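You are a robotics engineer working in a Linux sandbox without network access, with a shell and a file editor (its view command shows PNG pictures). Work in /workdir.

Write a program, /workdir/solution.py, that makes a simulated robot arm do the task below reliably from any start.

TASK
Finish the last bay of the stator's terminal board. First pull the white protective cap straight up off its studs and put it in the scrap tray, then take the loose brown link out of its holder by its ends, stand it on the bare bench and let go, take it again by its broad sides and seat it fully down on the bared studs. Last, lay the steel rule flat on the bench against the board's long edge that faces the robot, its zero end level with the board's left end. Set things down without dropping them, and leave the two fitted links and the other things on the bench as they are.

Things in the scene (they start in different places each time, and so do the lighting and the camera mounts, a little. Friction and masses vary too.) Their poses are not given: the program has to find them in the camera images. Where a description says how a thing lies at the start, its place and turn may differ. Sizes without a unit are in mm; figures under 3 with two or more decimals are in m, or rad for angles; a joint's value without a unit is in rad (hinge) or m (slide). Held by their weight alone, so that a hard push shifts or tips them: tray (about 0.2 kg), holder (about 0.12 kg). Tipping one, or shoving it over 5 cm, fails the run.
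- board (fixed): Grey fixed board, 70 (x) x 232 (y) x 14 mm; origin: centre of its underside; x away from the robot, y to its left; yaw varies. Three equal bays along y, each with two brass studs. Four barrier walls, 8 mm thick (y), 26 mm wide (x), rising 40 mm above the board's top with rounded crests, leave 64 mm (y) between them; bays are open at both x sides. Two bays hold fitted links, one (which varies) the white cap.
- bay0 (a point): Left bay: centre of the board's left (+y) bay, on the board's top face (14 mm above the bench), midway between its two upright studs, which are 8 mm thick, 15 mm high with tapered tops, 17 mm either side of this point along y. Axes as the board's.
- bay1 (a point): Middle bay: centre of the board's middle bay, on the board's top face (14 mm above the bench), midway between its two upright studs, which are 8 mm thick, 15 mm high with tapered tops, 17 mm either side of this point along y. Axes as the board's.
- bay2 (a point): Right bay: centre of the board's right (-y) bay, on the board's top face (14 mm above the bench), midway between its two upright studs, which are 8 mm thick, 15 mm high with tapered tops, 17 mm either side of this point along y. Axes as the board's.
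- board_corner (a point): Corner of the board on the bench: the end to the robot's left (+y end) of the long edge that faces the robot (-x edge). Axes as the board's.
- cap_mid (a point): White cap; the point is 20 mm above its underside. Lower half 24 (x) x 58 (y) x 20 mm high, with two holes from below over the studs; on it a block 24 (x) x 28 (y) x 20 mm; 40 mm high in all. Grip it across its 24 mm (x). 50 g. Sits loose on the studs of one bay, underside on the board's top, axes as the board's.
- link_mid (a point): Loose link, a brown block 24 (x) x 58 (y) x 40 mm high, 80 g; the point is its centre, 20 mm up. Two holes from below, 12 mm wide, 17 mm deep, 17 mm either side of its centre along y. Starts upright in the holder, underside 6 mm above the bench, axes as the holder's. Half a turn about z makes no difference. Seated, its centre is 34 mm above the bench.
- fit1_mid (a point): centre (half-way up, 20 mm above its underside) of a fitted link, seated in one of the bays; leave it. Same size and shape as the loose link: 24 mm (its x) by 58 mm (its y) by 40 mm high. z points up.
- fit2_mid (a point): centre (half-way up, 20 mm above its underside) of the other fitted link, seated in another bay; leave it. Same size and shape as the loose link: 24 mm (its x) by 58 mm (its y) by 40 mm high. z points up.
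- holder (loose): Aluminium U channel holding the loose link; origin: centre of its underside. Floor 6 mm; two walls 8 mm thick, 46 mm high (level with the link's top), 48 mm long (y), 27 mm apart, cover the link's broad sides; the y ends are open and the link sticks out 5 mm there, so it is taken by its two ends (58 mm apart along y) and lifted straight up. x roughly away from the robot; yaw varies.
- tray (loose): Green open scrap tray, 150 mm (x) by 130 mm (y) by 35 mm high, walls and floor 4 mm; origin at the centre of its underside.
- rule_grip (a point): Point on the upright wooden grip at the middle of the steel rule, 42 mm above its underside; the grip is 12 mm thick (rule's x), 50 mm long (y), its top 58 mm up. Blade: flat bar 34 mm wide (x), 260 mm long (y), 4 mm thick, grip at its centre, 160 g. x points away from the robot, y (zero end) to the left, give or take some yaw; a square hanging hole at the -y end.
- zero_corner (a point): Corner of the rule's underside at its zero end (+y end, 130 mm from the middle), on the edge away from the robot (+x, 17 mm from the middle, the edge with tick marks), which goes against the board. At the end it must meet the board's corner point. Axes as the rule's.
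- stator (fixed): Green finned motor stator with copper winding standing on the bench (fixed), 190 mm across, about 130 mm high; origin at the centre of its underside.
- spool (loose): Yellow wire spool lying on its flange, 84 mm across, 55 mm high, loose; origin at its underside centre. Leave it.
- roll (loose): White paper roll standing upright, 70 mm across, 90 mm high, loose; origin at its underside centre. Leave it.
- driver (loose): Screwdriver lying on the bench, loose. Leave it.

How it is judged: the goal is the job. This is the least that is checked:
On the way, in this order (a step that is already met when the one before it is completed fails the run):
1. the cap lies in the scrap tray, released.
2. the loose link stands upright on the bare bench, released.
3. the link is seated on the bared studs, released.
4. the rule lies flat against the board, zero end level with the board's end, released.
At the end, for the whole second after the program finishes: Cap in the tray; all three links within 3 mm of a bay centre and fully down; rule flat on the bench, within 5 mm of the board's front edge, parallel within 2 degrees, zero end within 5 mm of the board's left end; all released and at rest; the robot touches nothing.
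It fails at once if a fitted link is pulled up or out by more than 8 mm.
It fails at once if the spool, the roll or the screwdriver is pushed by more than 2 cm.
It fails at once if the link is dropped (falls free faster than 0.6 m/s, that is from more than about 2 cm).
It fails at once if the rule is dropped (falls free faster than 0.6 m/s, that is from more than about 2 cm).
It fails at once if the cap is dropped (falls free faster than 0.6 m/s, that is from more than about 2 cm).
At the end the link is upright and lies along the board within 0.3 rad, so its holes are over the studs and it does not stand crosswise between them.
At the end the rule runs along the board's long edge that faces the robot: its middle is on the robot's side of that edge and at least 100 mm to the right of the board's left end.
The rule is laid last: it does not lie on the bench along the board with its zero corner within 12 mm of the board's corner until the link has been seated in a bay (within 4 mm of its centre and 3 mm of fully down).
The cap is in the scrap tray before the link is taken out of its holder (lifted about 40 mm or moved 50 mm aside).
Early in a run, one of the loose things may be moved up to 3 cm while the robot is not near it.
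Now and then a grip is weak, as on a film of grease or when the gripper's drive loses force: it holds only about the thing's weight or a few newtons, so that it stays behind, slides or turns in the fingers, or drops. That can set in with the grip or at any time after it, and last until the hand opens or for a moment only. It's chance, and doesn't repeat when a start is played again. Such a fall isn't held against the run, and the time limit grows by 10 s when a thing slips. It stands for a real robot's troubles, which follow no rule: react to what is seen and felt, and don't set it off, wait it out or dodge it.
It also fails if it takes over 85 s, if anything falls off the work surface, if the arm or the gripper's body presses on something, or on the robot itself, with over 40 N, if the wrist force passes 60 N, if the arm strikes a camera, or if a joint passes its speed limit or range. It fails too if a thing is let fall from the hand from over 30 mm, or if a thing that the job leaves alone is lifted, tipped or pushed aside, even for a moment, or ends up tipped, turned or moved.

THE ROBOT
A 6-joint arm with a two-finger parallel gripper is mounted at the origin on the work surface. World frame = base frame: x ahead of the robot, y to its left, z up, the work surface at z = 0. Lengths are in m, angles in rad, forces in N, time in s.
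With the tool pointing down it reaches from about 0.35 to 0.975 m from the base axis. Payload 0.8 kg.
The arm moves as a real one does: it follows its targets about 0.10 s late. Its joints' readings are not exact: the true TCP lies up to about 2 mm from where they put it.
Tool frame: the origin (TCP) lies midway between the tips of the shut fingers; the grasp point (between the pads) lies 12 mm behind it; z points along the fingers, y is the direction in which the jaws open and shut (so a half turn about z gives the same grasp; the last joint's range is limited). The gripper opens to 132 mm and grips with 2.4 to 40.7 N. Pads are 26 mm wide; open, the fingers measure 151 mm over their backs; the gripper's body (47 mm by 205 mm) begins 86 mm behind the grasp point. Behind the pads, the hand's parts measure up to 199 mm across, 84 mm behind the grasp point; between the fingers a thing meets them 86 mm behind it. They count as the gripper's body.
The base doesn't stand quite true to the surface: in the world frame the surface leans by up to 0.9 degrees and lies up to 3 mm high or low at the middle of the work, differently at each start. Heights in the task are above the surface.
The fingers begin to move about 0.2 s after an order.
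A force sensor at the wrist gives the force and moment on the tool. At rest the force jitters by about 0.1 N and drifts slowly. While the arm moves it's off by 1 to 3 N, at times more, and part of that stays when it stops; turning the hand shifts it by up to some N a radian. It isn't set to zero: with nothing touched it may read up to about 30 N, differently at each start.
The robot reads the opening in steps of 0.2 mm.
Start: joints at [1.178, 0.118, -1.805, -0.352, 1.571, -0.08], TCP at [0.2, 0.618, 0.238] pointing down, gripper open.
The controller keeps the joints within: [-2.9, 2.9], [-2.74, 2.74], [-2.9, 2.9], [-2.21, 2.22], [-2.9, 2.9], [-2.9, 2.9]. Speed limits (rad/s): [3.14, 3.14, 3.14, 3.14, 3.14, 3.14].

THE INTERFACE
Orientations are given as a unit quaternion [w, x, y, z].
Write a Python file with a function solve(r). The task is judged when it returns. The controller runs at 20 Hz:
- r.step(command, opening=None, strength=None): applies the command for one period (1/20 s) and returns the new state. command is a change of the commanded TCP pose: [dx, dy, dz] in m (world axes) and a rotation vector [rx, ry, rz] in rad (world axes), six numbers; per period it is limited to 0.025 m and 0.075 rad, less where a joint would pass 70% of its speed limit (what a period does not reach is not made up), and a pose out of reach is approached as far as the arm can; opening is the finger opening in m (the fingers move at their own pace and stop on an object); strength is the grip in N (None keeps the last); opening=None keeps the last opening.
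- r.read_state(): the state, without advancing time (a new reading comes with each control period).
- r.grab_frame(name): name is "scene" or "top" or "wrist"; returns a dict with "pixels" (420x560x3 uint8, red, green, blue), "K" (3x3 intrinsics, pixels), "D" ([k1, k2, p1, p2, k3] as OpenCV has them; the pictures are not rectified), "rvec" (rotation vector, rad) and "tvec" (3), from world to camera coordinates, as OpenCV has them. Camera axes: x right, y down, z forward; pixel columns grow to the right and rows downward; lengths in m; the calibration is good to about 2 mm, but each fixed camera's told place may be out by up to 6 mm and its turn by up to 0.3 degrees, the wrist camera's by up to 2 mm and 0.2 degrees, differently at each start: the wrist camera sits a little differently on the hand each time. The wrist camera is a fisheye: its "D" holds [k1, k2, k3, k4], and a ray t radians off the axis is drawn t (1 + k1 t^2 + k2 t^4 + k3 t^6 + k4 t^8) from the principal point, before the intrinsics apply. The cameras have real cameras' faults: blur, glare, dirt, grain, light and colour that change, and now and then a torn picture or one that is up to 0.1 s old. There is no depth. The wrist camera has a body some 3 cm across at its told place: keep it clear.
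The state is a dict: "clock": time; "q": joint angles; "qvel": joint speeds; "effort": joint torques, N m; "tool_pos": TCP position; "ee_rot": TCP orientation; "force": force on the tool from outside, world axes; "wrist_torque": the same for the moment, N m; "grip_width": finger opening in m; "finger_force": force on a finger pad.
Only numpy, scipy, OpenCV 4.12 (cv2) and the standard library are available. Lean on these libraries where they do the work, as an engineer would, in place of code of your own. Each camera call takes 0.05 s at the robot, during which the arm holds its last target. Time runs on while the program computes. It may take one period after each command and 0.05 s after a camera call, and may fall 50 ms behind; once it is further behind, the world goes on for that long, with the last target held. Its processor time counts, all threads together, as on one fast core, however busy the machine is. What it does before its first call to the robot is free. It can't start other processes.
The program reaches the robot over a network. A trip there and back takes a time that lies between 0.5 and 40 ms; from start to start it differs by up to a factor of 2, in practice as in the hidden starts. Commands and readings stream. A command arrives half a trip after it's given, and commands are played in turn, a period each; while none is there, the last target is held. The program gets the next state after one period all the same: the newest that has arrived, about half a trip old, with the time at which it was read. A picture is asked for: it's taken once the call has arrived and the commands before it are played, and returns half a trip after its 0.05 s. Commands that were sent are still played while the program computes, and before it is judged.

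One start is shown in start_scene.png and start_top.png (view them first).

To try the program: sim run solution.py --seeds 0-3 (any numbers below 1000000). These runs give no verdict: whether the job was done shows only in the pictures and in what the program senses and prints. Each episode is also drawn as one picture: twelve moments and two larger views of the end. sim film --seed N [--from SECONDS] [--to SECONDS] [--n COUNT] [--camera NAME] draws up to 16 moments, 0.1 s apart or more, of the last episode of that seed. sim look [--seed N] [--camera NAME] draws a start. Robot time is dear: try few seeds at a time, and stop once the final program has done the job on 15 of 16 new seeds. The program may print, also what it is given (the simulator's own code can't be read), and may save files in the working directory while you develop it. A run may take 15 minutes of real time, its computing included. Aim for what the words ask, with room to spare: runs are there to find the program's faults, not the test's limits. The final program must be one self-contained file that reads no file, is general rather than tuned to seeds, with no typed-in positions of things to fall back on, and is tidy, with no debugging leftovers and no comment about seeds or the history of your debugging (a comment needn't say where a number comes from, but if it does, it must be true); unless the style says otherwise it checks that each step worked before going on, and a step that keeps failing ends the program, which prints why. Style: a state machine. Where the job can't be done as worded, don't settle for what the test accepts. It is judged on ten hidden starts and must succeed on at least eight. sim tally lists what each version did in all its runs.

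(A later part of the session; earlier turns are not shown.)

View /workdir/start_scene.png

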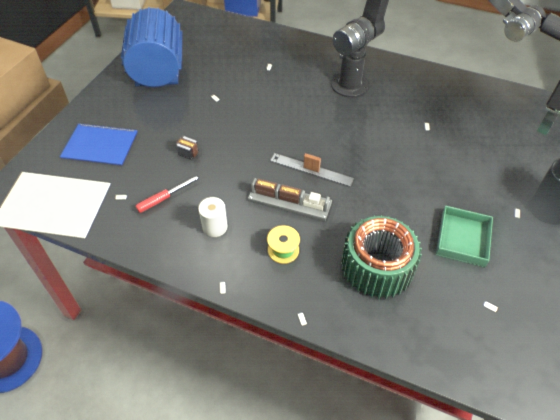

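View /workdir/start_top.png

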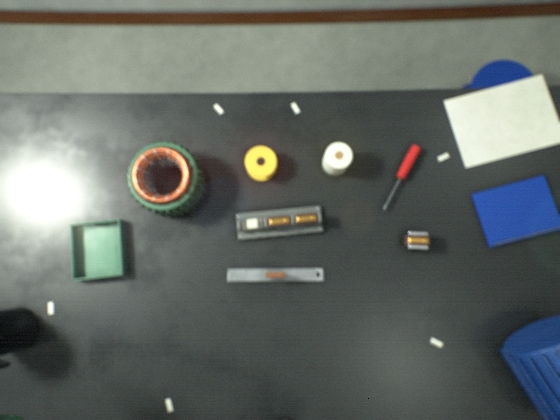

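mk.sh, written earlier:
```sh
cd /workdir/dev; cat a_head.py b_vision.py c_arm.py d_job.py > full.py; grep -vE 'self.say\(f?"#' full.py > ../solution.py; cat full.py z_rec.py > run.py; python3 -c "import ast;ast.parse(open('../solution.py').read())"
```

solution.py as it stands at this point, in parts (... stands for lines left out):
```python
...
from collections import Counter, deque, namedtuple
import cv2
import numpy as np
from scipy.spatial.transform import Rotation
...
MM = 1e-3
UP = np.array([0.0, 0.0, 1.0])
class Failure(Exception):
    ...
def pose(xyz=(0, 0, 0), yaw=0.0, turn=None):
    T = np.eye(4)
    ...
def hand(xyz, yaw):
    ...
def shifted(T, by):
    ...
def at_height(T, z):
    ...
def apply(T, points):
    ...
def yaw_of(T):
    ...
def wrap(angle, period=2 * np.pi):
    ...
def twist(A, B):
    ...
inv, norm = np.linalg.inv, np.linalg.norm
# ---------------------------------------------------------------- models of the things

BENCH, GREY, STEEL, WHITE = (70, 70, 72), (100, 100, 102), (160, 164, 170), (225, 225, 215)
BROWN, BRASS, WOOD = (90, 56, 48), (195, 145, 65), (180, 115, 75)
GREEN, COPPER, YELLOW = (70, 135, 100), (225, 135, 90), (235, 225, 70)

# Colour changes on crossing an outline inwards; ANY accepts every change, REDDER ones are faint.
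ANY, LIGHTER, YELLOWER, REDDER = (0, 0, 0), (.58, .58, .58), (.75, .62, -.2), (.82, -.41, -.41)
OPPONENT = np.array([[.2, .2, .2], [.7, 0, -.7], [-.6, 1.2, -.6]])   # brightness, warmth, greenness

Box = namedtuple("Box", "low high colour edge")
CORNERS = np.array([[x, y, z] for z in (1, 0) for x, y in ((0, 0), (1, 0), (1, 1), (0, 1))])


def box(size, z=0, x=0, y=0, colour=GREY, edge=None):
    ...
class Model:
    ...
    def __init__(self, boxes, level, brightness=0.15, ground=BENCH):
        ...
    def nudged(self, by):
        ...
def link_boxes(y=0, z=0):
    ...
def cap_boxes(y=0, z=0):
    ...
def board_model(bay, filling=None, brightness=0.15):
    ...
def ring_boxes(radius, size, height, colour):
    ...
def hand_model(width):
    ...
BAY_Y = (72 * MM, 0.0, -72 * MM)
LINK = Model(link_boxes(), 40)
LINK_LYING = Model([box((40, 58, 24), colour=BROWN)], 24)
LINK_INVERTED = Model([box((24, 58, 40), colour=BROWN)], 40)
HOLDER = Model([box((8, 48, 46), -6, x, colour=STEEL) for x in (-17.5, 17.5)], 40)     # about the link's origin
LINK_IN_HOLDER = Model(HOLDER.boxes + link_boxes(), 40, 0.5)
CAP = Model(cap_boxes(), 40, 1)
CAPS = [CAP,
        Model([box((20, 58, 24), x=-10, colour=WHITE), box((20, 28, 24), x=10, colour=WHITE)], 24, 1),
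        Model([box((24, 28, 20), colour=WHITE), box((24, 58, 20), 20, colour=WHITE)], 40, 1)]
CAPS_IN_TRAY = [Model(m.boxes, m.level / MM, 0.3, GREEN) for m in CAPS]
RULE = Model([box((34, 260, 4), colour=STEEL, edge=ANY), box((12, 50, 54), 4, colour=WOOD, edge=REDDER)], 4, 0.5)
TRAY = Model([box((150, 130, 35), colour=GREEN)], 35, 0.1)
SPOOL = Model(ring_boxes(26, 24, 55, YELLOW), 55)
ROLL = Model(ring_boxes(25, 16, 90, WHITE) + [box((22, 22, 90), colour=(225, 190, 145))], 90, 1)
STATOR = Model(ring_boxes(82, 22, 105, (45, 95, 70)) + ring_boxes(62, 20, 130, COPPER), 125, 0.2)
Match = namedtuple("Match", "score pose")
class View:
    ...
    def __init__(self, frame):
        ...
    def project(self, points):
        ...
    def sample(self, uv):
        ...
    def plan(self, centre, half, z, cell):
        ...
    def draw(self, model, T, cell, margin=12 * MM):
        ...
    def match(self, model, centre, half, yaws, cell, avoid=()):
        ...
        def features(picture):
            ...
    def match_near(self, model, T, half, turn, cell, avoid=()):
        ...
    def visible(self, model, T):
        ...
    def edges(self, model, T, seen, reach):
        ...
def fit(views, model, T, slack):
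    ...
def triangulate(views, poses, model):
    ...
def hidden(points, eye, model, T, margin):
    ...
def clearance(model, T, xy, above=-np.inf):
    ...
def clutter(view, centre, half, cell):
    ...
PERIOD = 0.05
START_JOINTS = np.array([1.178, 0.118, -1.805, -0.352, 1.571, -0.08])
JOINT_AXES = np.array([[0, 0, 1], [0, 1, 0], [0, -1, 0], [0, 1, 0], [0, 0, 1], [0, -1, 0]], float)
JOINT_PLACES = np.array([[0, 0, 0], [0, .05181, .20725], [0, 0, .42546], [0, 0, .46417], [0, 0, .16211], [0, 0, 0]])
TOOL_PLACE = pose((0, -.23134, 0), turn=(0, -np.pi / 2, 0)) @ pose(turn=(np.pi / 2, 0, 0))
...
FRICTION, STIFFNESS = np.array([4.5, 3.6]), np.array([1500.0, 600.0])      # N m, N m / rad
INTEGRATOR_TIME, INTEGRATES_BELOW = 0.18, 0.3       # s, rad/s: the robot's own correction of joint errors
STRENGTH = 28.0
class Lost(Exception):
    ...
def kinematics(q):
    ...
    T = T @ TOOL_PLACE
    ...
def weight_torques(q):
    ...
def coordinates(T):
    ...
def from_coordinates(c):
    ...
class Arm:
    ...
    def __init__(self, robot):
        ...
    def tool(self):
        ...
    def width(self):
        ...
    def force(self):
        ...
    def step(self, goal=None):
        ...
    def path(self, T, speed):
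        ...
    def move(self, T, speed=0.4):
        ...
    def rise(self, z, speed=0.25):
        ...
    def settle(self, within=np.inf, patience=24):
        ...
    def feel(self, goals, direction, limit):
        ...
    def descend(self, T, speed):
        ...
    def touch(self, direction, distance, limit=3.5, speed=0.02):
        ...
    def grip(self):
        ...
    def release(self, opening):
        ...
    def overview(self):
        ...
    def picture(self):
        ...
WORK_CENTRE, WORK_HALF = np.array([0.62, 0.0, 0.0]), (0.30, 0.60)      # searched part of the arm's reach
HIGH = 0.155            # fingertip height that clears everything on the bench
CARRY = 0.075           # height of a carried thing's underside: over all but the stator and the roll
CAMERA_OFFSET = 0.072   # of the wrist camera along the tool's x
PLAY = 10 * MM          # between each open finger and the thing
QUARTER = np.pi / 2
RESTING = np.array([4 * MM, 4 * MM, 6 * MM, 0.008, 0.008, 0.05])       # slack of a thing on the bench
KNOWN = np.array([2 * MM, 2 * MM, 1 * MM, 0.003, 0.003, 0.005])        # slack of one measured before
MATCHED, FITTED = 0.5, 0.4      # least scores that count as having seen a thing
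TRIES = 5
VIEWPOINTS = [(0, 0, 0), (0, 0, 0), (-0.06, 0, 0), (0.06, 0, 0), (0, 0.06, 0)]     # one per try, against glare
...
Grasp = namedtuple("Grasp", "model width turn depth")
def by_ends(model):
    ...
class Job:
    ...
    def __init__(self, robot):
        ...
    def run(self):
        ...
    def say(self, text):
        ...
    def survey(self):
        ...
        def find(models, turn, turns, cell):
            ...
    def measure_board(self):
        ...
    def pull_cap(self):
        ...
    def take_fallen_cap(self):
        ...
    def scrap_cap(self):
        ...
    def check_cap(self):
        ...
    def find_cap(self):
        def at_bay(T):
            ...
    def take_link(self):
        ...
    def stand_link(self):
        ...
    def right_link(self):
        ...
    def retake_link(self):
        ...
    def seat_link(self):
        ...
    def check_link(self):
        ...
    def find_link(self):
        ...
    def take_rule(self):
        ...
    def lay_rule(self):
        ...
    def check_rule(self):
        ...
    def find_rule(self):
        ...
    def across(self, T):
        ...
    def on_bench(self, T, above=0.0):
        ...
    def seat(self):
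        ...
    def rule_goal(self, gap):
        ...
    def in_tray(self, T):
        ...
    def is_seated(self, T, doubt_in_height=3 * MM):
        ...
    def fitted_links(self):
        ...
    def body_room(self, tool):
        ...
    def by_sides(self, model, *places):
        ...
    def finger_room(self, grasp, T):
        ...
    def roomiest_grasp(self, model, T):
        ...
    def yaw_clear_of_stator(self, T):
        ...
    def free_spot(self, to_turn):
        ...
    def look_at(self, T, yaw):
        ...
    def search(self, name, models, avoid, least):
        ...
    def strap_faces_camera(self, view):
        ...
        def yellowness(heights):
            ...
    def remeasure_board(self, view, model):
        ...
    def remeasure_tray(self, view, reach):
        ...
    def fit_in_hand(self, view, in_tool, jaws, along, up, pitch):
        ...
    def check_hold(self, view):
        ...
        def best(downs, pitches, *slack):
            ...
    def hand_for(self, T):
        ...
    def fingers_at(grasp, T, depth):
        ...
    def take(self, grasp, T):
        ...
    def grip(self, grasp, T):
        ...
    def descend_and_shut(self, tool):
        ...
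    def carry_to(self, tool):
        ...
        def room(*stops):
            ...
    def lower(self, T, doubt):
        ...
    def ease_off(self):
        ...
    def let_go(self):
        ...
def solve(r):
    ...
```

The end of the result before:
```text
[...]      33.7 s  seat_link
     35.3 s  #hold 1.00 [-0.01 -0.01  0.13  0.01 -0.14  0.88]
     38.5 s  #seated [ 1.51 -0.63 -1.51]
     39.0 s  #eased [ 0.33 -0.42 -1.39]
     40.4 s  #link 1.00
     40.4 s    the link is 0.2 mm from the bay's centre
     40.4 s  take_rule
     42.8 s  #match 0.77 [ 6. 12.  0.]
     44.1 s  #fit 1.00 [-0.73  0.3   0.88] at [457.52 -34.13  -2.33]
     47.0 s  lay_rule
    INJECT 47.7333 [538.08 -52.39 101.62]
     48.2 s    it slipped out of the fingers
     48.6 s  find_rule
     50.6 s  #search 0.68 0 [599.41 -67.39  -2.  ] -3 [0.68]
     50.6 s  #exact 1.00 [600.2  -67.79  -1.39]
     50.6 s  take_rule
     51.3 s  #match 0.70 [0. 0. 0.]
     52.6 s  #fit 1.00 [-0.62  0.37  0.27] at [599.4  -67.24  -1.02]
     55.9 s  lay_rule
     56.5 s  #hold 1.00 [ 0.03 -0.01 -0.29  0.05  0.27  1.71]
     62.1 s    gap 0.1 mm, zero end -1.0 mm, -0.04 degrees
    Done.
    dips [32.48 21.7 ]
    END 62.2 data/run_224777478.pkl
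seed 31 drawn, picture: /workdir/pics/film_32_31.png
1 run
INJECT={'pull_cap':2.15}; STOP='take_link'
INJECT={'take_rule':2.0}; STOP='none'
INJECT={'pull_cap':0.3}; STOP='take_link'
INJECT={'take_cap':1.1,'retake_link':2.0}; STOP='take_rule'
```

```bash
cd /workdir; awk 'length>120{print FILENAME": "FNR": "length}' solution.py; python3 -m pyflakes solution.py 2>&1 | head; python3 - <<'E'
import re,collections
s=open('solution.py').read()
c=collections.Counter(re.findall(r'[A-Za-z_]\w*',re.sub(r'#.*','',re.sub(r'""".*?"""','',s,flags=re.S))))
print([k for k,v in c.items() if v==1])
E
sed -n '/the job$/,$p' solution.py | sed -n 1,290p
```

```text
solution.py: 617: 126
solution.py: 902: 121
['collections', 'numpy', 'scipy', 'spatial', 'setNumThreads', 'from_rotvec', 'as_matrix', 'LIGHTER', 'continue', 'reshape', 'transpose', 'elif', 'cos', 'tvec', 'rvec', 'hypot', 'polyval', 'INTER_LINEAR', 'borderMode', 'BORDER_REPLICATE', 'divide', 'meshgrid', 'indexing', 'ij', 'ascontiguousarray', 'int32', 'convexHull', 'bool', 'matchTemplate', 'TM_CCOEFF_NORMED', 'minMaxLoc', 'keepdims', 'einsum', 'nsc', 'nc', 'ns', 'exp', 'e4', 'vstack', 'concatenate', 'default', 'lstsq', 'rcond', 'as_euler', 'from_euler', 'maxlen', 'from_quat', 'ee_rot', 'scalar_first', 'effort', 'sqrt', 'convolve', 'hanning', 'finger_force', 'scene', 'while', '__name__', 'did', 'work', 'tries', 'slipped', 'out', 'clock', 'cannot', 'set', 'stopped', 'short', 'its', 'sorted', 'gripper', 'beside', 'distanceTransform', 'DIST_L2', 'INTER_NEAREST', 'unravel_index', 'argmin', 'bare', 'bench', 'stand', 'lying', 'could', 'percentile', 'has', 'staticmethod', 'insert', 'poor', 'N', 'Done', 'Stopped']
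# ---------------------------------------------------------------- the job

WORK_CENTRE, WORK_HALF = np.array([0.62, 0.0, 0.0]), (0.30, 0.60)      # searched part of the arm's reach
HIGH = 0.155            # fingertip height that clears everything on the bench
CARRY = 0.075           # height of a carried thing's underside: over all but the stator and the roll
CAMERA_OFFSET = 0.072   # of the wrist camera along the tool's x
PLAY = 10 * MM          # between each open finger and the thing
QUARTER = np.pi / 2
RESTING = np.array([4 * MM, 4 * MM, 6 * MM, 0.008, 0.008, 0.05])       # slack of a thing on the bench
KNOWN = np.array([2 * MM, 2 * MM, 1 * MM, 0.003, 0.003, 0.005])        # slack of one measured before
MATCHED, FITTED = 0.5, 0.4      # least scores that count as having seen a thing
TRIES = 5
VIEWPOINTS = [(0, 0, 0), (0, 0, 0), (-0.06, 0, 0), (0.06, 0, 0), (0, 0.06, 0)]     # one per try, against glare

# A way to take a thing: its width between the jaws, the tool's yaw relative to it,
# and how far below its top the fingertips go.
Grasp = namedtuple("Grasp", "model width turn depth")


def by_ends(model):
    return Grasp(model, model.size[1], 0.0, min(30 * MM, model.top - 9 * MM))


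class Job:
    """The state machine.  A state is a method that does one step, checks it and returns the next state."""

    def __init__(self, robot):
        self.arm = Arm(robot)
        self.grasp = self.in_tool = None    # how the held thing was taken, and its pose in the tool frame
        self.after_loss = None              # the state that follows if it slips out
        self.last_seen = None               # where to search for it then
        self.stood = False                  # the link has been stood on the bench
        self.lateral = 0.0                  # where the wrist camera sees the middle of the jaws
        self.visits = Counter()
        self.attempt = 1                    # how often the running state has been entered

    def run(self):
        state = self.survey
        while state:
            name = state.__name__
            self.visits[name] += 1
            self.attempt = self.visits[name]
            if self.attempt > TRIES:
                raise Failure(f"step '{name}' did not work in {TRIES} tries")
            self.say(name)
            try:
                state = state()
            except Lost:
                self.say("  it slipped out of the fingers")
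                self.last_seen = self.arm.tool @ self.in_tool
                self.arm.release(self.grasp.width + 2 * PLAY)
                state = self.after_loss

    def say(self, text):
        print(f"{self.arm.states[-1]['clock']:5.1f} s  {text}")

    # ------------------------------------------------------------ states: the scene

    def survey(self):
        """Rough places of everything, from the two fixed cameras."""
        self.arm.opening = 24 * MM + 2 * PLAY
        self.arm.step()
        self.overview = self.arm.overview()
        taken = []

        def find(models, turn, turns, cell):
            best = (-1.0, 0, pose(WORK_CENTRE))
            for view in self.overview:
                found = [view.match(m, WORK_CENTRE, WORK_HALF, np.linspace(-turn, turn, turns), cell, taken)
                         for m in models]
                index = int(np.argmax([f.score for f in found]))
                both = [v.match_near(models[index], found[index].pose, 0.025, 1.5 * turn / turns, 0.6 * cell)
                        for v in self.overview]
                score = np.mean([m.score for m in both])
                if score > best[0]:
                    best = score, index, max(both, key=lambda m: m.score).pose
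                if score > 0.7:
                    break
            taken.append((models[best[1]], best[2], 12 * MM))
            return best[1:]

        _, self.stator = find([STATOR], 0, 1, 8 * MM)
        _, self.tray = find([TRAY], 0.6, 5, 8 * MM)
        _, self.rule = find([RULE], 0.42, 8, 5 * MM)
        self.bay, self.board = find([board_model(b, cap_boxes, 1) for b in range(3)], 0.45, 7, 5 * MM)
        _, self.holder = find([LINK_IN_HOLDER], 1.2, 9, 4 * MM)
        _, self.spool = find([SPOOL], 0, 1, 6 * MM)
        _, self.roll = find([ROLL], 0, 1, 6 * MM)
        return self.measure_board

    def measure_board(self):
        """The board's exact pose, and which bay holds the cap."""
        self.side = -1 if self.bay == 0 else 1      # keeps the camera over the board at every bay
        view = self.look_at(self.board @ pose((0, BAY_Y[self.bay] / 2, 0)), self.across(self.board))
        found = []
        for model in (board_model(b, cap_boxes) for b in range(3)):
            rough = view.match(model, self.board[:3, 3], (0.03, 0.09), yaw_of(self.board) + np.linspace(-0.1, 0.1, 5), 2 * MM)
            found.append((rough, fit([view], model, fit([view], model, rough.pose, RESTING).pose, RESTING)))
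        bay = int(np.argmax([rough.score + exact.score for rough, exact in found]))
        rough, exact = found[bay]
        if rough.score < MATCHED or exact.score < FITTED:
            if self.attempt != 3:
                return self.measure_board
            self.arm.move(hand(kinematics(START_JOINTS)[0][:3, 3], 0))
            return self.survey
        self.board = exact.pose
        if bay != self.bay:
            self.bay = bay
            return self.measure_board
        self.holder = self.on_bench(self.holder, 6 * MM)
        self.link, self.link_grasp = self.holder, by_ends(LINK_IN_HOLDER)
        self.rule = self.on_bench(self.rule)
        return self.pull_cap

    # ------------------------------------------------------------ states: the cap

    def pull_cap(self):
        """Pull the cap straight up off its studs.  The board's pose gives its place."""
        self.after_loss = self.find_cap
        grasp = self.by_sides(CAP, self.seat())
        self.arm.opening = grasp.width + 2 * PLAY
        self.arm.move(self.fingers_at(grasp, self.seat(), -25 * MM), 0.2)
        self.arm.settle(2 * MM)
        return self.scrap_cap if self.grip(grasp, self.seat()) else self.find_cap

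    def take_fallen_cap(self):
        return self.scrap_cap if self.take(self.roomiest_grasp(self.cap_model, self.cap), self.cap) else self.find_cap

    def scrap_cap(self):
        arm = self.arm
        self.carry_to(hand((*self.tray[:2, 3], arm.goal[2, 3]), self.yaw_clear_of_stator(self.tray)))
        self.remeasure_tray(arm.picture(), 0.04)
        floor = pose(self.tray[:3, 3] + 4 * MM * UP, self.yaw_clear_of_stator(self.tray) - self.grasp.turn)
        if not self.lower(floor, 8 * MM):
            return self.scrap_cap
        self.cap = self.let_go()
        return self.check_cap

    def check_cap(self):
        model = CAPS_IN_TRAY[CAPS.index(self.grasp.model)]
        cap = self.arm.picture().match_near(model, self.on_bench(self.cap, 4 * MM), 0.02, 0.2, 2 * MM)
        return self.take_link if cap.score > MATCHED and self.in_tray(cap.pose) else self.find_cap

    def find_cap(self):
        def at_bay(T):
            return norm(twist(T, self.seat())[:2]) < 14 * MM

        if at_bay(self.last_seen) and self.attempt != 3:
            view = self.look_at(self.seat(), self.across(self.board))
            filled, empty = (view.match_near(board_model(self.bay, filling, 1), self.board, 4 * MM, 0, 1.5 * MM).score
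                             for filling in (cap_boxes, None))
            if filled > empty - 0.03:       # glare can hide white on grey: in doubt the fingers decide
                return self.pull_cap
        near_tray = clearance(TRAY, self.tray, self.last_seen[:2, 3]) < 0.06
        lookalikes = [(ROLL, self.roll, 15 * MM), (RULE, self.rule, 5 * MM)]
        index, self.cap = self.search("cap", CAPS + CAPS_IN_TRAY if near_tray else CAPS, lookalikes, 0.55)
        self.cap_model = CAPS[index % len(CAPS)]
        if near_tray:
            self.remeasure_tray(self.arm.picture(), 0.08)
        if self.in_tray(self.cap):
            return self.take_link
        return self.pull_cap if at_bay(self.cap) else self.take_fallen_cap

    # ------------------------------------------------------------ states: the link

    def take_link(self):
        """Take the link in order to stand it on the bench: out of the holder, or from where it fell."""
        self.after_loss = self.find_link
        self.spot = self.free_spot(to_turn=self.link_grasp.model in (LINK_LYING, LINK_INVERTED))
        if not self.take(self.link_grasp, self.link):
            return self.find_link
        if self.grasp.model is LINK_IN_HOLDER:
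            self.grasp, self.holder = self.grasp._replace(model=LINK), self.last_seen
        return self.stand_link

    def stand_link(self):
        self.carry_to(at_height(self.hand_for(self.spot), self.arm.goal[2, 3]))
        if not self.lower(self.spot, 4 * MM if self.check_hold(self.arm.picture()) else 10 * MM):
            return self.stand_link
        self.link = self.let_go()
        return self.retake_link if self.grasp.model is LINK else self.right_link

    def right_link(self):
        """Give a fallen link a quarter turn: grip its ends with the hand leaning one way, then lean it the other."""
        arm, model = self.arm, self.grasp.model
        lean = 1 if self.strap_faces_camera(arm.picture()) else -1
        tool = (self.link @ pose((lean * 4 * MM, 0, 23 * MM), turn=(0, lean * QUARTER / 2, 0))
                @ hand((0, 0, -12 * MM), 0))
        self.grasp = by_ends(LINK if model is LINK_LYING else LINK_LYING)
        arm.opening = self.grasp.width + 2 * PLAY
        arm.move(shifted(tool, 40 * MM * UP))
        arm.settle(2 * MM)
        if not self.descend_and_shut(tool):
            return self.find_link
        turned = self.link @ pose((-lean * model.size[0] / 2, 0, model.top / 2), turn=(0, lean * QUARTER, 0))
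        self.in_tool = inv(arm.tool) @ turned
        arm.rise(arm.goal[2, 3] + 25 * MM)
        arm.move(self.hand_for(shifted(self.link, 25 * MM * UP)))
        arm.settle()
        if not self.lower(self.link, 4 * MM):
            raise Failure("the link cannot be set down after turning it")
        self.link = self.let_go()
        arm.move(hand(self.link[:3, 3] + 0.08 * UP, yaw_of(self.link)))
        return self.retake_link if self.grasp.model is LINK else self.right_link

    def retake_link(self):
        self.stood = True
        return self.seat_link if self.take(self.by_sides(LINK, self.seat()), self.link) else self.find_link

    def seat_link(self):
        arm = self.arm
        self.carry_to(self.hand_for(at_height(self.seat(), self.board[2, 3] + CARRY)))
        view = arm.picture()
        if not self.check_hold(view):
            return self.stand_link
        self.remeasure_board(view, board_model(self.bay))
        seated = self.hand_for(self.seat())
        arm.move(shifted(seated, 46 * MM * UP), 0.08)
        arm.settle(1.5 * MM)
        if arm.descend(shifted(seated, 19 * MM * UP), 0.06):
            arm.settle(0.8 * MM)
            arm.touch(-UP, 25 * MM, limit=2.5)
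            if arm.tool[2, 3] - seated[2, 3] > 2 * MM:      # rubbing on a stud: let its taper guide the link
                arm.touch(-UP, arm.tool[2, 3] - seated[2, 3] + 4 * MM, limit=6.0)
        if arm.tool[2, 3] - seated[2, 3] > 5 * MM:
            self.say("  the link stopped short of its seat")
            arm.rise(seated[2, 3] + CARRY - 14 * MM, 0.08)
            return self.seat_link if self.attempt % 2 else self.stand_link
        self.ease_off()
        self.let_go()
        return self.check_link

    def check_link(self):
        """Seen at a slant, a link that rests on the studs' tops shows about 7 mm out of place."""
        view = self.arm.picture()
        link = fit([view], LINK, self.seat(), RESTING * (1, 1, 0.1, 1, 1, 1))
        if link.score < FITTED:
            link = view.match_near(LINK, self.seat(), 12 * MM, 0, 1 * MM)
        self.say(f"  the link is {norm(twist(self.seat(), link.pose)[:2]) / MM:.1f} mm from the bay's centre")
        return self.take_rule if link.score > FITTED and self.is_seated(link.pose) else self.find_link

    def find_link(self):
        models = [LINK, LINK_LYING, LINK_INVERTED]
        grip = (Model(RULE.boxes[1:], 0), self.rule, 10 * MM)
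        index, self.link = self.search("link", models, self.fitted_links() + [grip], 0.7)
        self.link_grasp = by_ends(models[index])
        if models[index] is not LINK:
            return self.take_link
        if self.stood and self.is_seated(self.link, 7 * MM):
            return self.take_rule
        on_bench = abs(twist(self.on_bench(self.link), self.link)[2]) < 10 * MM
        if self.stood and on_bench and self.finger_room(self.by_sides(LINK, self.seat()), self.link) > 3 * MM:
            return self.retake_link
        self.link_grasp = self.roomiest_grasp(LINK, self.link)
        return self.take_link

    # ------------------------------------------------------------ states: the rule

    def take_rule(self):
        self.after_loss = self.find_rule
        grasp = self.by_sides(RULE, self.rule, self.rule_goal(0))
        return self.lay_rule if self.take(grasp, self.rule) else self.find_rule

    def lay_rule(self):
        """Set the rule down just short of the board, then slide it up against the edge."""
        arm = self.arm
        self.carry_to(at_height(self.hand_for(self.rule_goal(12 * MM)), arm.goal[2, 3]))
        view = arm.picture()
        firm = self.check_hold(view)
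        self.remeasure_board(view, board_model(self.bay, link_boxes))
        if not self.lower(self.rule_goal(5 * MM), 4 * MM if firm else 10 * MM):
            return self.lay_rule
        arm.touch(self.board[:3, 0], 8 * MM, limit=2.5, speed=0.012)
        self.rule = self.let_go()
        return self.check_rule

    def check_rule(self):
        view = self.look_at(self.rule_goal(0), self.across(self.board))
        board = board_model(self.bay, link_boxes)
        self.remeasure_board(view, board)
        view.covers.append((board, self.board))
        rule = fit([view], RULE, view.match_near(RULE, self.on_bench(self.rule), 0.02, 0.06, 2 * MM).pose, RESTING)
        if rule.score < FITTED:
            return self.find_rule
        self.rule, off = rule.pose, inv(self.rule_goal(0)) @ rule.pose
        self.say(f"  gap {-off[0, 3] / MM:.1f} mm, zero end {off[1, 3] / MM:+.1f} mm, "
                 f"{np.degrees(yaw_of(off)):+.2f} degrees")
        good = np.abs(off[:2, 3]).max() < 2.5 * MM and abs(off[2, 3]) < 4 * MM and abs(yaw_of(off)) < 0.015
        return None if good else self.take_rule
```

```bash
cd /workdir; for f in data/o_*.txt data/*.txt; do grep -h "#find" $f | awk '{printf "%s ", $4; if (NR%7==0) print ""}'; done | sort -u | head -50; ls data/*.txt; sed -n '617p;902p' solution.py; cat dev/t_coarse.py | head -30
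```

```text
0.67 0.92 0.82 0.69 0.93 0.92 0.89 
0.75 0.79 0.85 0.80 0.87 0.90 0.82 0.89 0.85 0.95 0.90 0.94 0.88 
0.75 0.84 0.73 0.75 0.91 0.93 0.89 
0.75 0.85 0.89 0.70 0.86 0.82 0.71 
0.76 0.92 0.84 0.73 0.84 0.81 0.76 
0.79 0.87 0.82 0.71 0.90 0.95 0.91 
0.79 0.87 0.82 0.79 0.90 0.95 0.91 
0.80 0.86 0.83 0.81 0.91 0.93 0.89 
0.82 0.80 0.86 0.88 0.78 0.88 0.80 
0.83 0.88 0.79 0.91 0.79 0.76 0.90 
0.87 0.87 0.66 0.88 0.90 0.75 0.88 
0.88 0.80 0.87 0.86 0.78 0.85 0.89 
data/o1.txt
data/o2.txt
data/o_a.txt
data/o_b.txt
data/o_c.txt
data/o_d.txt
            rough = view.match(model, self.board[:3, 3], (0.03, 0.09), yaw_of(self.board) + np.linspace(-0.1, 0.1, 5), 2 * MM)
        return self.on_bench(pose((x, y, 0), wrap(np.arctan2(y, x) + QUARTER, np.pi) if to_turn else yaw_of(self.board)))
from util import *
import time
exec(open('a_head.py').read()+open('b_vision.py').read())
d=pickle.load(open(sorted(glob.glob('../data/p0*'))[0],'rb'))
import sys
cam=sys.argv[1]
tiles=[]
for p in sorted(glob.glob(f'../data/look/{cam}_*')):
    f=dict(d[cam]); f['pixels']=cv2.imread(p)[...,::-1].copy(); v=View(f); t=time.process_time()
    C=np.array([.62,0,0]); H=(.3,.6); found=[];sc=[]
    def go(m,yaws,cell,margin=0.02):
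        a=v.match(m,C,H,yaws,cell,found); a=v.match_near(m,a.pose,.025,(yaws[1]-yaws[0])*.75 if len(yaws)>1 else 0,cell*.6); return a
    def add(m,a,mg): found.append((m,a.pose,mg)); sc.append(round(a.score,2))
    add(STATOR,go(STATOR,[0],.008),.01)
    add(TRAY,go(TRAY,np.linspace(-.6,.6,5),.008),.01)
    add(RULE,go(RULE,np.linspace(-.36,.36,7),.005),.015); bs=[go(board_model(b,cap_boxes,1),np.linspace(-.3,.3,5),.005) for b in range(3)]; b=int(np.argmax([x.score for x in bs])); add(board_model(b,cap_boxes),bs[b],.012)
    add(LINK_IN_HOLDER,go(LINK_IN_HOLDER,np.linspace(-1.2,1.2,9),.004),.01)
    add(SPOOL,go(SPOOL,[0],.006),.01); add(ROLL,go(ROLL,[0],.006),.01)
    print(p[-6:-4],sc,b,np.round([x.score for x in bs],2),round(time.process_time()-t,2))
    im=f['pixels'].copy()
    for m,T,_ in found[1:]:
        for c in v.project(apply(T,m.corners[:,:4])): cv2.polylines(im,[np.round(c).astype(np.int32)],True,(255,0,255),1)
    tiles.append(im[80:340,30:500])
save('m.png',np.vstack([np.hstack(tiles[i:i+4]) for i in range(0,len(tiles),4)]))
```

```bash
cd /workdir/dev; python3 - <<'E'
def edit(f,pairs):
    s=open(f).read()
    for a,b in pairs:
        assert s.count(a)==1,a
        s=s.replace(a,b)
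    open(f,'w').write(s)
edit('b_vision.py',[('ANY, LIGHTER, YELLOWER, REDDER = (0, 0, 0), (.58, .58, .58), (.75','ANY, YELLOWER, REDDER = (0, 0, 0), (.75')])
edit('d_job.py',[
('''        found = []
        for model in (board_model(b, cap_boxes) for b in range(3)):
            rough = view.match(model, self.board[:3, 3], (0.03, 0.09), yaw_of(self.board) + np.linspace(-0.1, 0.1, 5), 2 * MM)
''','''        found, yaws = [], yaw_of(self.board) + np.linspace(-0.1, 0.1, 5)
        for model in (board_model(b, cap_boxes) for b in range(3)):
            rough = view.match(model, self.board[:3, 3], (0.03, 0.09), yaws, 2 * MM)
'''),
('''        return self.on_bench(pose((x, y, 0), wrap(np.arctan2(y, x) + QUARTER, np.pi) if to_turn else yaw_of(self.board)))
''','''        yaw = wrap(np.arctan2(y, x) + QUARTER, np.pi) if to_turn else yaw_of(self.board)
        return self.on_bench(pose((x, y, 0), yaw))
'''),
('''        self.arm = Arm(robot)
''','''        self.arm = Arm(robot)
        self.overview = None                # the fixed cameras' pictures of the untouched scene
        self.board = self.cap = self.link = self.rule = self.tray = self.holder = None      # poses, once seen
        self.stator = self.spool = self.roll = None
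        self.bay = self.side = None         # the capped bay, and which way the hand turns to grip across x
        self.cap_model = None               # how a fallen cap lies
        self.link_grasp = self.spot = None  # how to take the link, and where to stand it
'''),
('''        taken = []

        def find(models, turn, turns, cell):
            best = (-1.0, 0, pose(WORK_CENTRE))
            for view in self.overview:
''','''        taken, scores = [], []

        def find(models, turn, turns, cell):
            candidates = []
            for view in self.overview:
'''),
('''                score = np.mean([m.score for m in both])
                if score > best[0]:
                    best = score, index, max(both, key=lambda m: m.score).pose
                if score > 0.7:
                    break
            taken.append((models[best[1]], best[2], 12 * MM))
            self.say(f"#find {best[0]:.2f} {best[2][:2, 3] / MM} {np.degrees(yaw_of(best[2])):.0f}")
            return best[1:]
''','''                candidates.append((np.mean([m.score for m in both]), index, max(both, key=lambda m: m.score).pose))
                if candidates[-1][0] > 0.7:
                    break
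            score, index, T = max(candidates, key=lambda candidate: candidate[0])
            taken.append((models[index], T, 12 * MM))
            scores.append(score)
            self.say(f"#find {score:.2f} {T[:2, 3] / MM} {np.degrees(yaw_of(T)):.0f}")
            return index, T
'''),
('''        _, self.roll = find([ROLL], 0, 1, 6 * MM)
        return self.measure_board
''','''        _, self.roll = find([ROLL], 0, 1, 6 * MM)
        return self.measure_board if min(scores) > SURVEYED else self.survey
'''),
('''MATCHED, FITTED = 0.5, 0.4      # least''','''SURVEYED, MATCHED, FITTED = 0.25, 0.5, 0.4      # least'''),
])
E
sh mk.sh; cd ..; awk 'length>120{print FILENAME": "FNR": "length}' solution.py; grep -n '"#' solution.py; sed -n '/def free_spot/,$p' solution.py | grep -n -B1 -A1 ':$' | grep -c . ; time sim run solution.py --seeds 100-103 | tee data/f1.txt
```

```text
182
seed 100: ran (56.93 s, 0.44 s of it while the program computed)
  peaks (forces smoothed over 0.04 s; joint_speed as a share of its limit): {'wrist_N': 11.9, 'joint_speed': 0.51}
  printed:
      0.0 s  survey
      0.1 s  measure_board
      3.4 s  pull_cap
      7.6 s  scrap_cap
     14.8 s  check_cap
     14.9 s  take_link
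     24.0 s  stand_link
     29.5 s  retake_link
     36.3 s  seat_link
     42.4 s  check_link
     42.6 s    the link is 0.6 mm from the bay's centre
     42.6 s  take_rule
     48.9 s  lay_rule
     54.2 s  check_rule
     55.6 s    gap -0.3 mm, zero end -1.7 mm, -0.03 degrees
    Done.
seed 101: ran (57.49 s, 0.44 s of it while the program computed)
  peaks (forces smoothed over 0.04 s; joint_speed as a share of its limit): {'wrist_N': 10.06, 'joint_speed': 0.45}
  printed:
      0.0 s  survey
      0.1 s  measure_board
      3.1 s  pull_cap
      7.0 s  scrap_cap
     14.1 s  check_cap
     14.3 s  take_link
     22.9 s  stand_link
     27.9 s  retake_link
     34.3 s  seat_link
     41.7 s  check_link
     41.9 s    the link is 0.4 mm from the bay's centre
     41.9 s  take_rule
     48.8 s  lay_rule
     54.9 s  check_rule
     56.1 s    gap 0.1 mm, zero end -0.2 mm, +0.05 degrees
    Done.
seed 102: ran (53.01 s, 0.42 s of it while the program computed)
  peaks (forces smoothed over 0.04 s; joint_speed as a share of its limit): {'wrist_N': 13.21, 'joint_speed': 0.46}
  printed:
      0.0 s  survey
      0.1 s  measure_board
      3.1 s  pull_cap
      7.1 s  scrap_cap
     12.6 s  check_cap
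     12.8 s  take_link
     20.8 s  stand_link
     25.9 s  retake_link
     32.3 s  seat_link
     38.4 s  check_link
     38.5 s    the link is 0.1 mm from the bay's centre
     38.5 s  take_rule
     45.1 s  lay_rule
     50.2 s  check_rule
     51.7 s    gap -0.3 mm, zero end -0.1 mm, -0.06 degrees
    Done.
seed 103: ran (54.88 s, 0.43 s of it while the program computed)
  peaks (forces smoothed over 0.04 s; joint_speed as a share of its limit): {'wrist_N': 11.02, 'joint_speed': 0.47}
  printed:
      0.0 s  survey
      0.1 s  measure_board
      3.4 s  pull_cap
      7.5 s  scrap_cap
     14.0 s  check_cap
     14.2 s  take_link
     22.4 s  stand_link
     28.4 s  retake_link
     34.9 s  seat_link
     40.8 s  check_link
     41.0 s    the link is 0.1 mm from the bay's centre
     41.0 s  take_rule
     47.2 s  lay_rule
     52.4 s  check_rule
     53.5 s    gap 0.0 mm, zero end -0.6 mm, -0.09 degrees
    Done.
seed 100 drawn, picture: /workdir/pics/film_38_100.png
seed 101 drawn, picture: /workdir/pics/film_38_101.png
seed 102 drawn, picture: /workdir/pics/film_38_102.png
seed 103 drawn, picture: /workdir/pics/film_38_103.png
4 run

real	1m6.823s
user	0m0.027s
sys	0m0.009s
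```

View /workdir/pics/film_38_100.png

```bash
cd /workdir; sim run solution.py --seeds 104-107 > data/f2.txt; cat data/f2.txt | grep -vE "  (survey|measure_board|check_cap|check_link|check_rule)$|printed"; sim tally | tail -3
```

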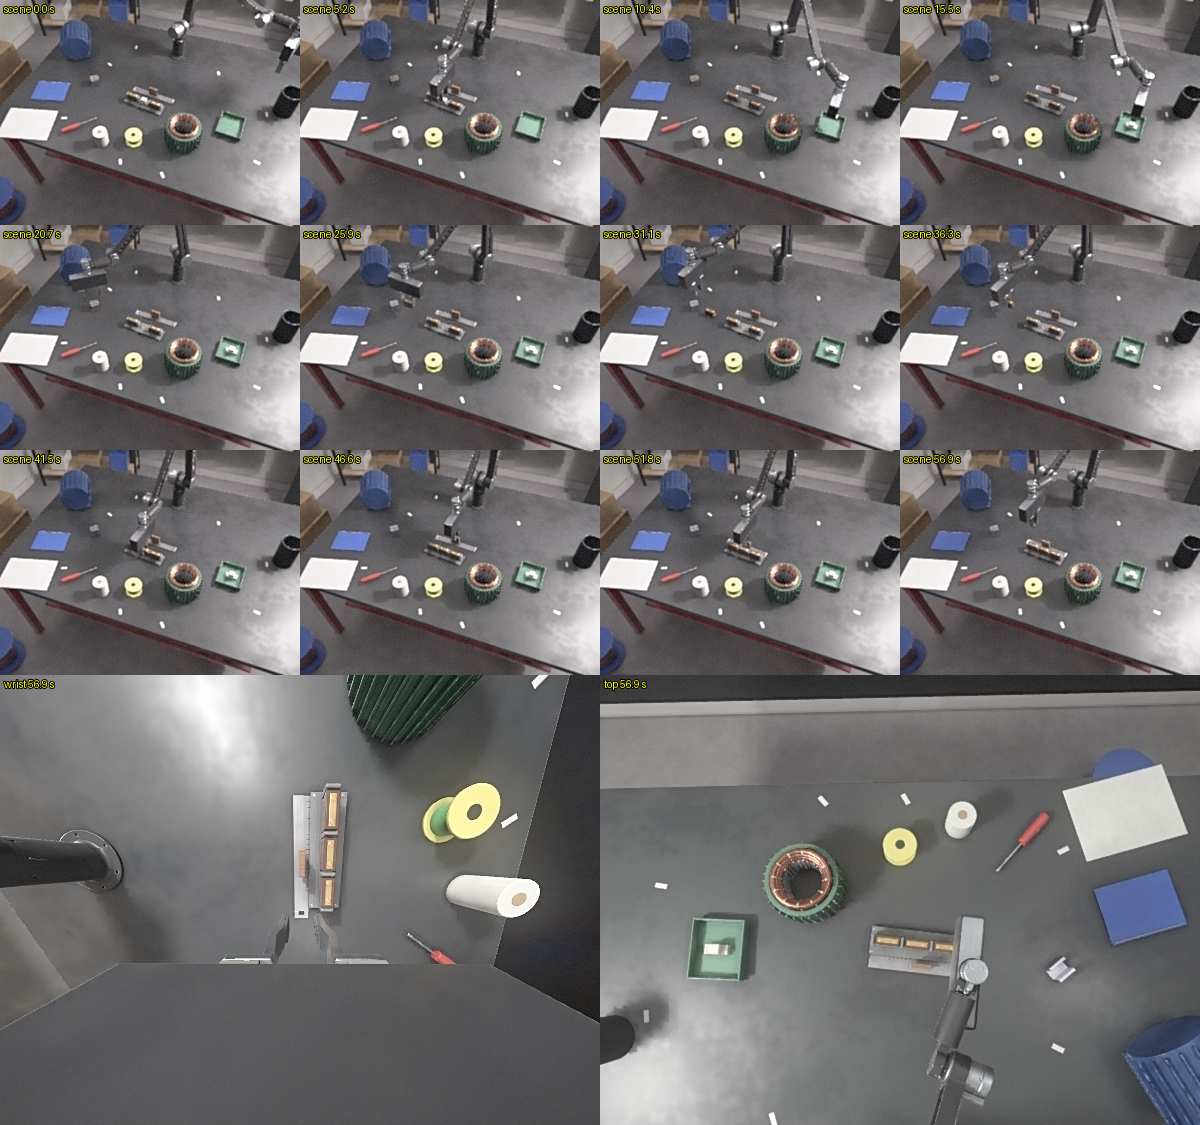

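```text
seed 104: ran (56.23 s, 0.47 s of it while the program computed)
  peaks (forces smoothed over 0.04 s; joint_speed as a share of its limit): {'wrist_N': 10.0, 'joint_speed': 0.46}
      3.9 s  pull_cap
      7.8 s  scrap_cap
     15.0 s  take_link
     23.1 s  stand_link
     28.3 s  retake_link
     35.2 s  seat_link
     41.8 s    the link is 0.2 mm from the bay's centre
     41.8 s  take_rule
     48.2 s  lay_rule
     54.9 s    gap -0.1 mm, zero end -0.2 mm, +0.01 degrees
    Done.
seed 105: ran (56.21 s, 0.45 s of it while the program computed)
  peaks (forces smoothed over 0.04 s; joint_speed as a share of its limit): {'wrist_N': 10.13, 'joint_speed': 0.46}
      3.3 s  pull_cap
      7.5 s  scrap_cap
     14.5 s  take_link
     22.5 s  stand_link
     27.4 s  retake_link
     34.0 s  seat_link
     40.9 s    the link is 0.5 mm from the bay's centre
     40.9 s  take_rule
     47.5 s  lay_rule
     54.9 s    gap -0.1 mm, zero end +0.1 mm, +0.05 degrees
    Done.
seed 106: ran (57.73 s, 0.45 s of it while the program computed)
  peaks (forces smoothed over 0.04 s; joint_speed as a share of its limit): {'wrist_N': 6.96, 'joint_speed': 0.46}
      4.3 s  pull_cap
      8.4 s  scrap_cap
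     15.1 s  take_link
     23.6 s  stand_link
     28.9 s  retake_link
     35.2 s  seat_link
     41.9 s    the link is 0.6 mm from the bay's centre
     41.9 s  take_rule
     48.5 s  lay_rule
     56.4 s    gap -0.0 mm, zero end -0.7 mm, +0.04 degrees
    Done.
seed 107: ran (55.74 s, 0.4 s of it while the program computed)
  peaks (forces smoothed over 0.04 s; joint_speed as a share of its limit): {'wrist_N': 10.43, 'joint_speed': 0.48}
      3.4 s  pull_cap
      7.4 s  scrap_cap
     14.4 s  take_link
     22.1 s  stand_link
     27.9 s  retake_link
     34.4 s  seat_link
     40.7 s    the link is 0.3 mm from the bay's centre
     40.7 s  take_rule
     47.1 s  lay_rule
     54.4 s    gap -0.3 mm, zero end -0.6 mm, +0.06 degrees
    Done.
seed 104 drawn, picture: /workdir/pics/film_42_104.png
seed 105 drawn, picture: /workdir/pics/film_42_105.png
seed 106 drawn, picture: /workdir/pics/film_42_106.png
seed 107 drawn, picture: /workdir/pics/film_42_107.png
4 run
version 21, dev/run_a.py: 1 runs, on seeds 29; peak wrist force 4 N, highest fall 53 mm, largest shift of a thing to be left alone 0 mm
version 22, dev/run_b.py: 1 runs, on seeds 31; peak wrist force 12 N, highest fall 49 mm, largest shift of a thing to be left alone 1 mm
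version 23, solution.py as it stands: 8 runs, on seeds 100-107; peak wrist force 13 N, highest fall 0 mm, largest shift of a thing to be left alone 2 mm
```

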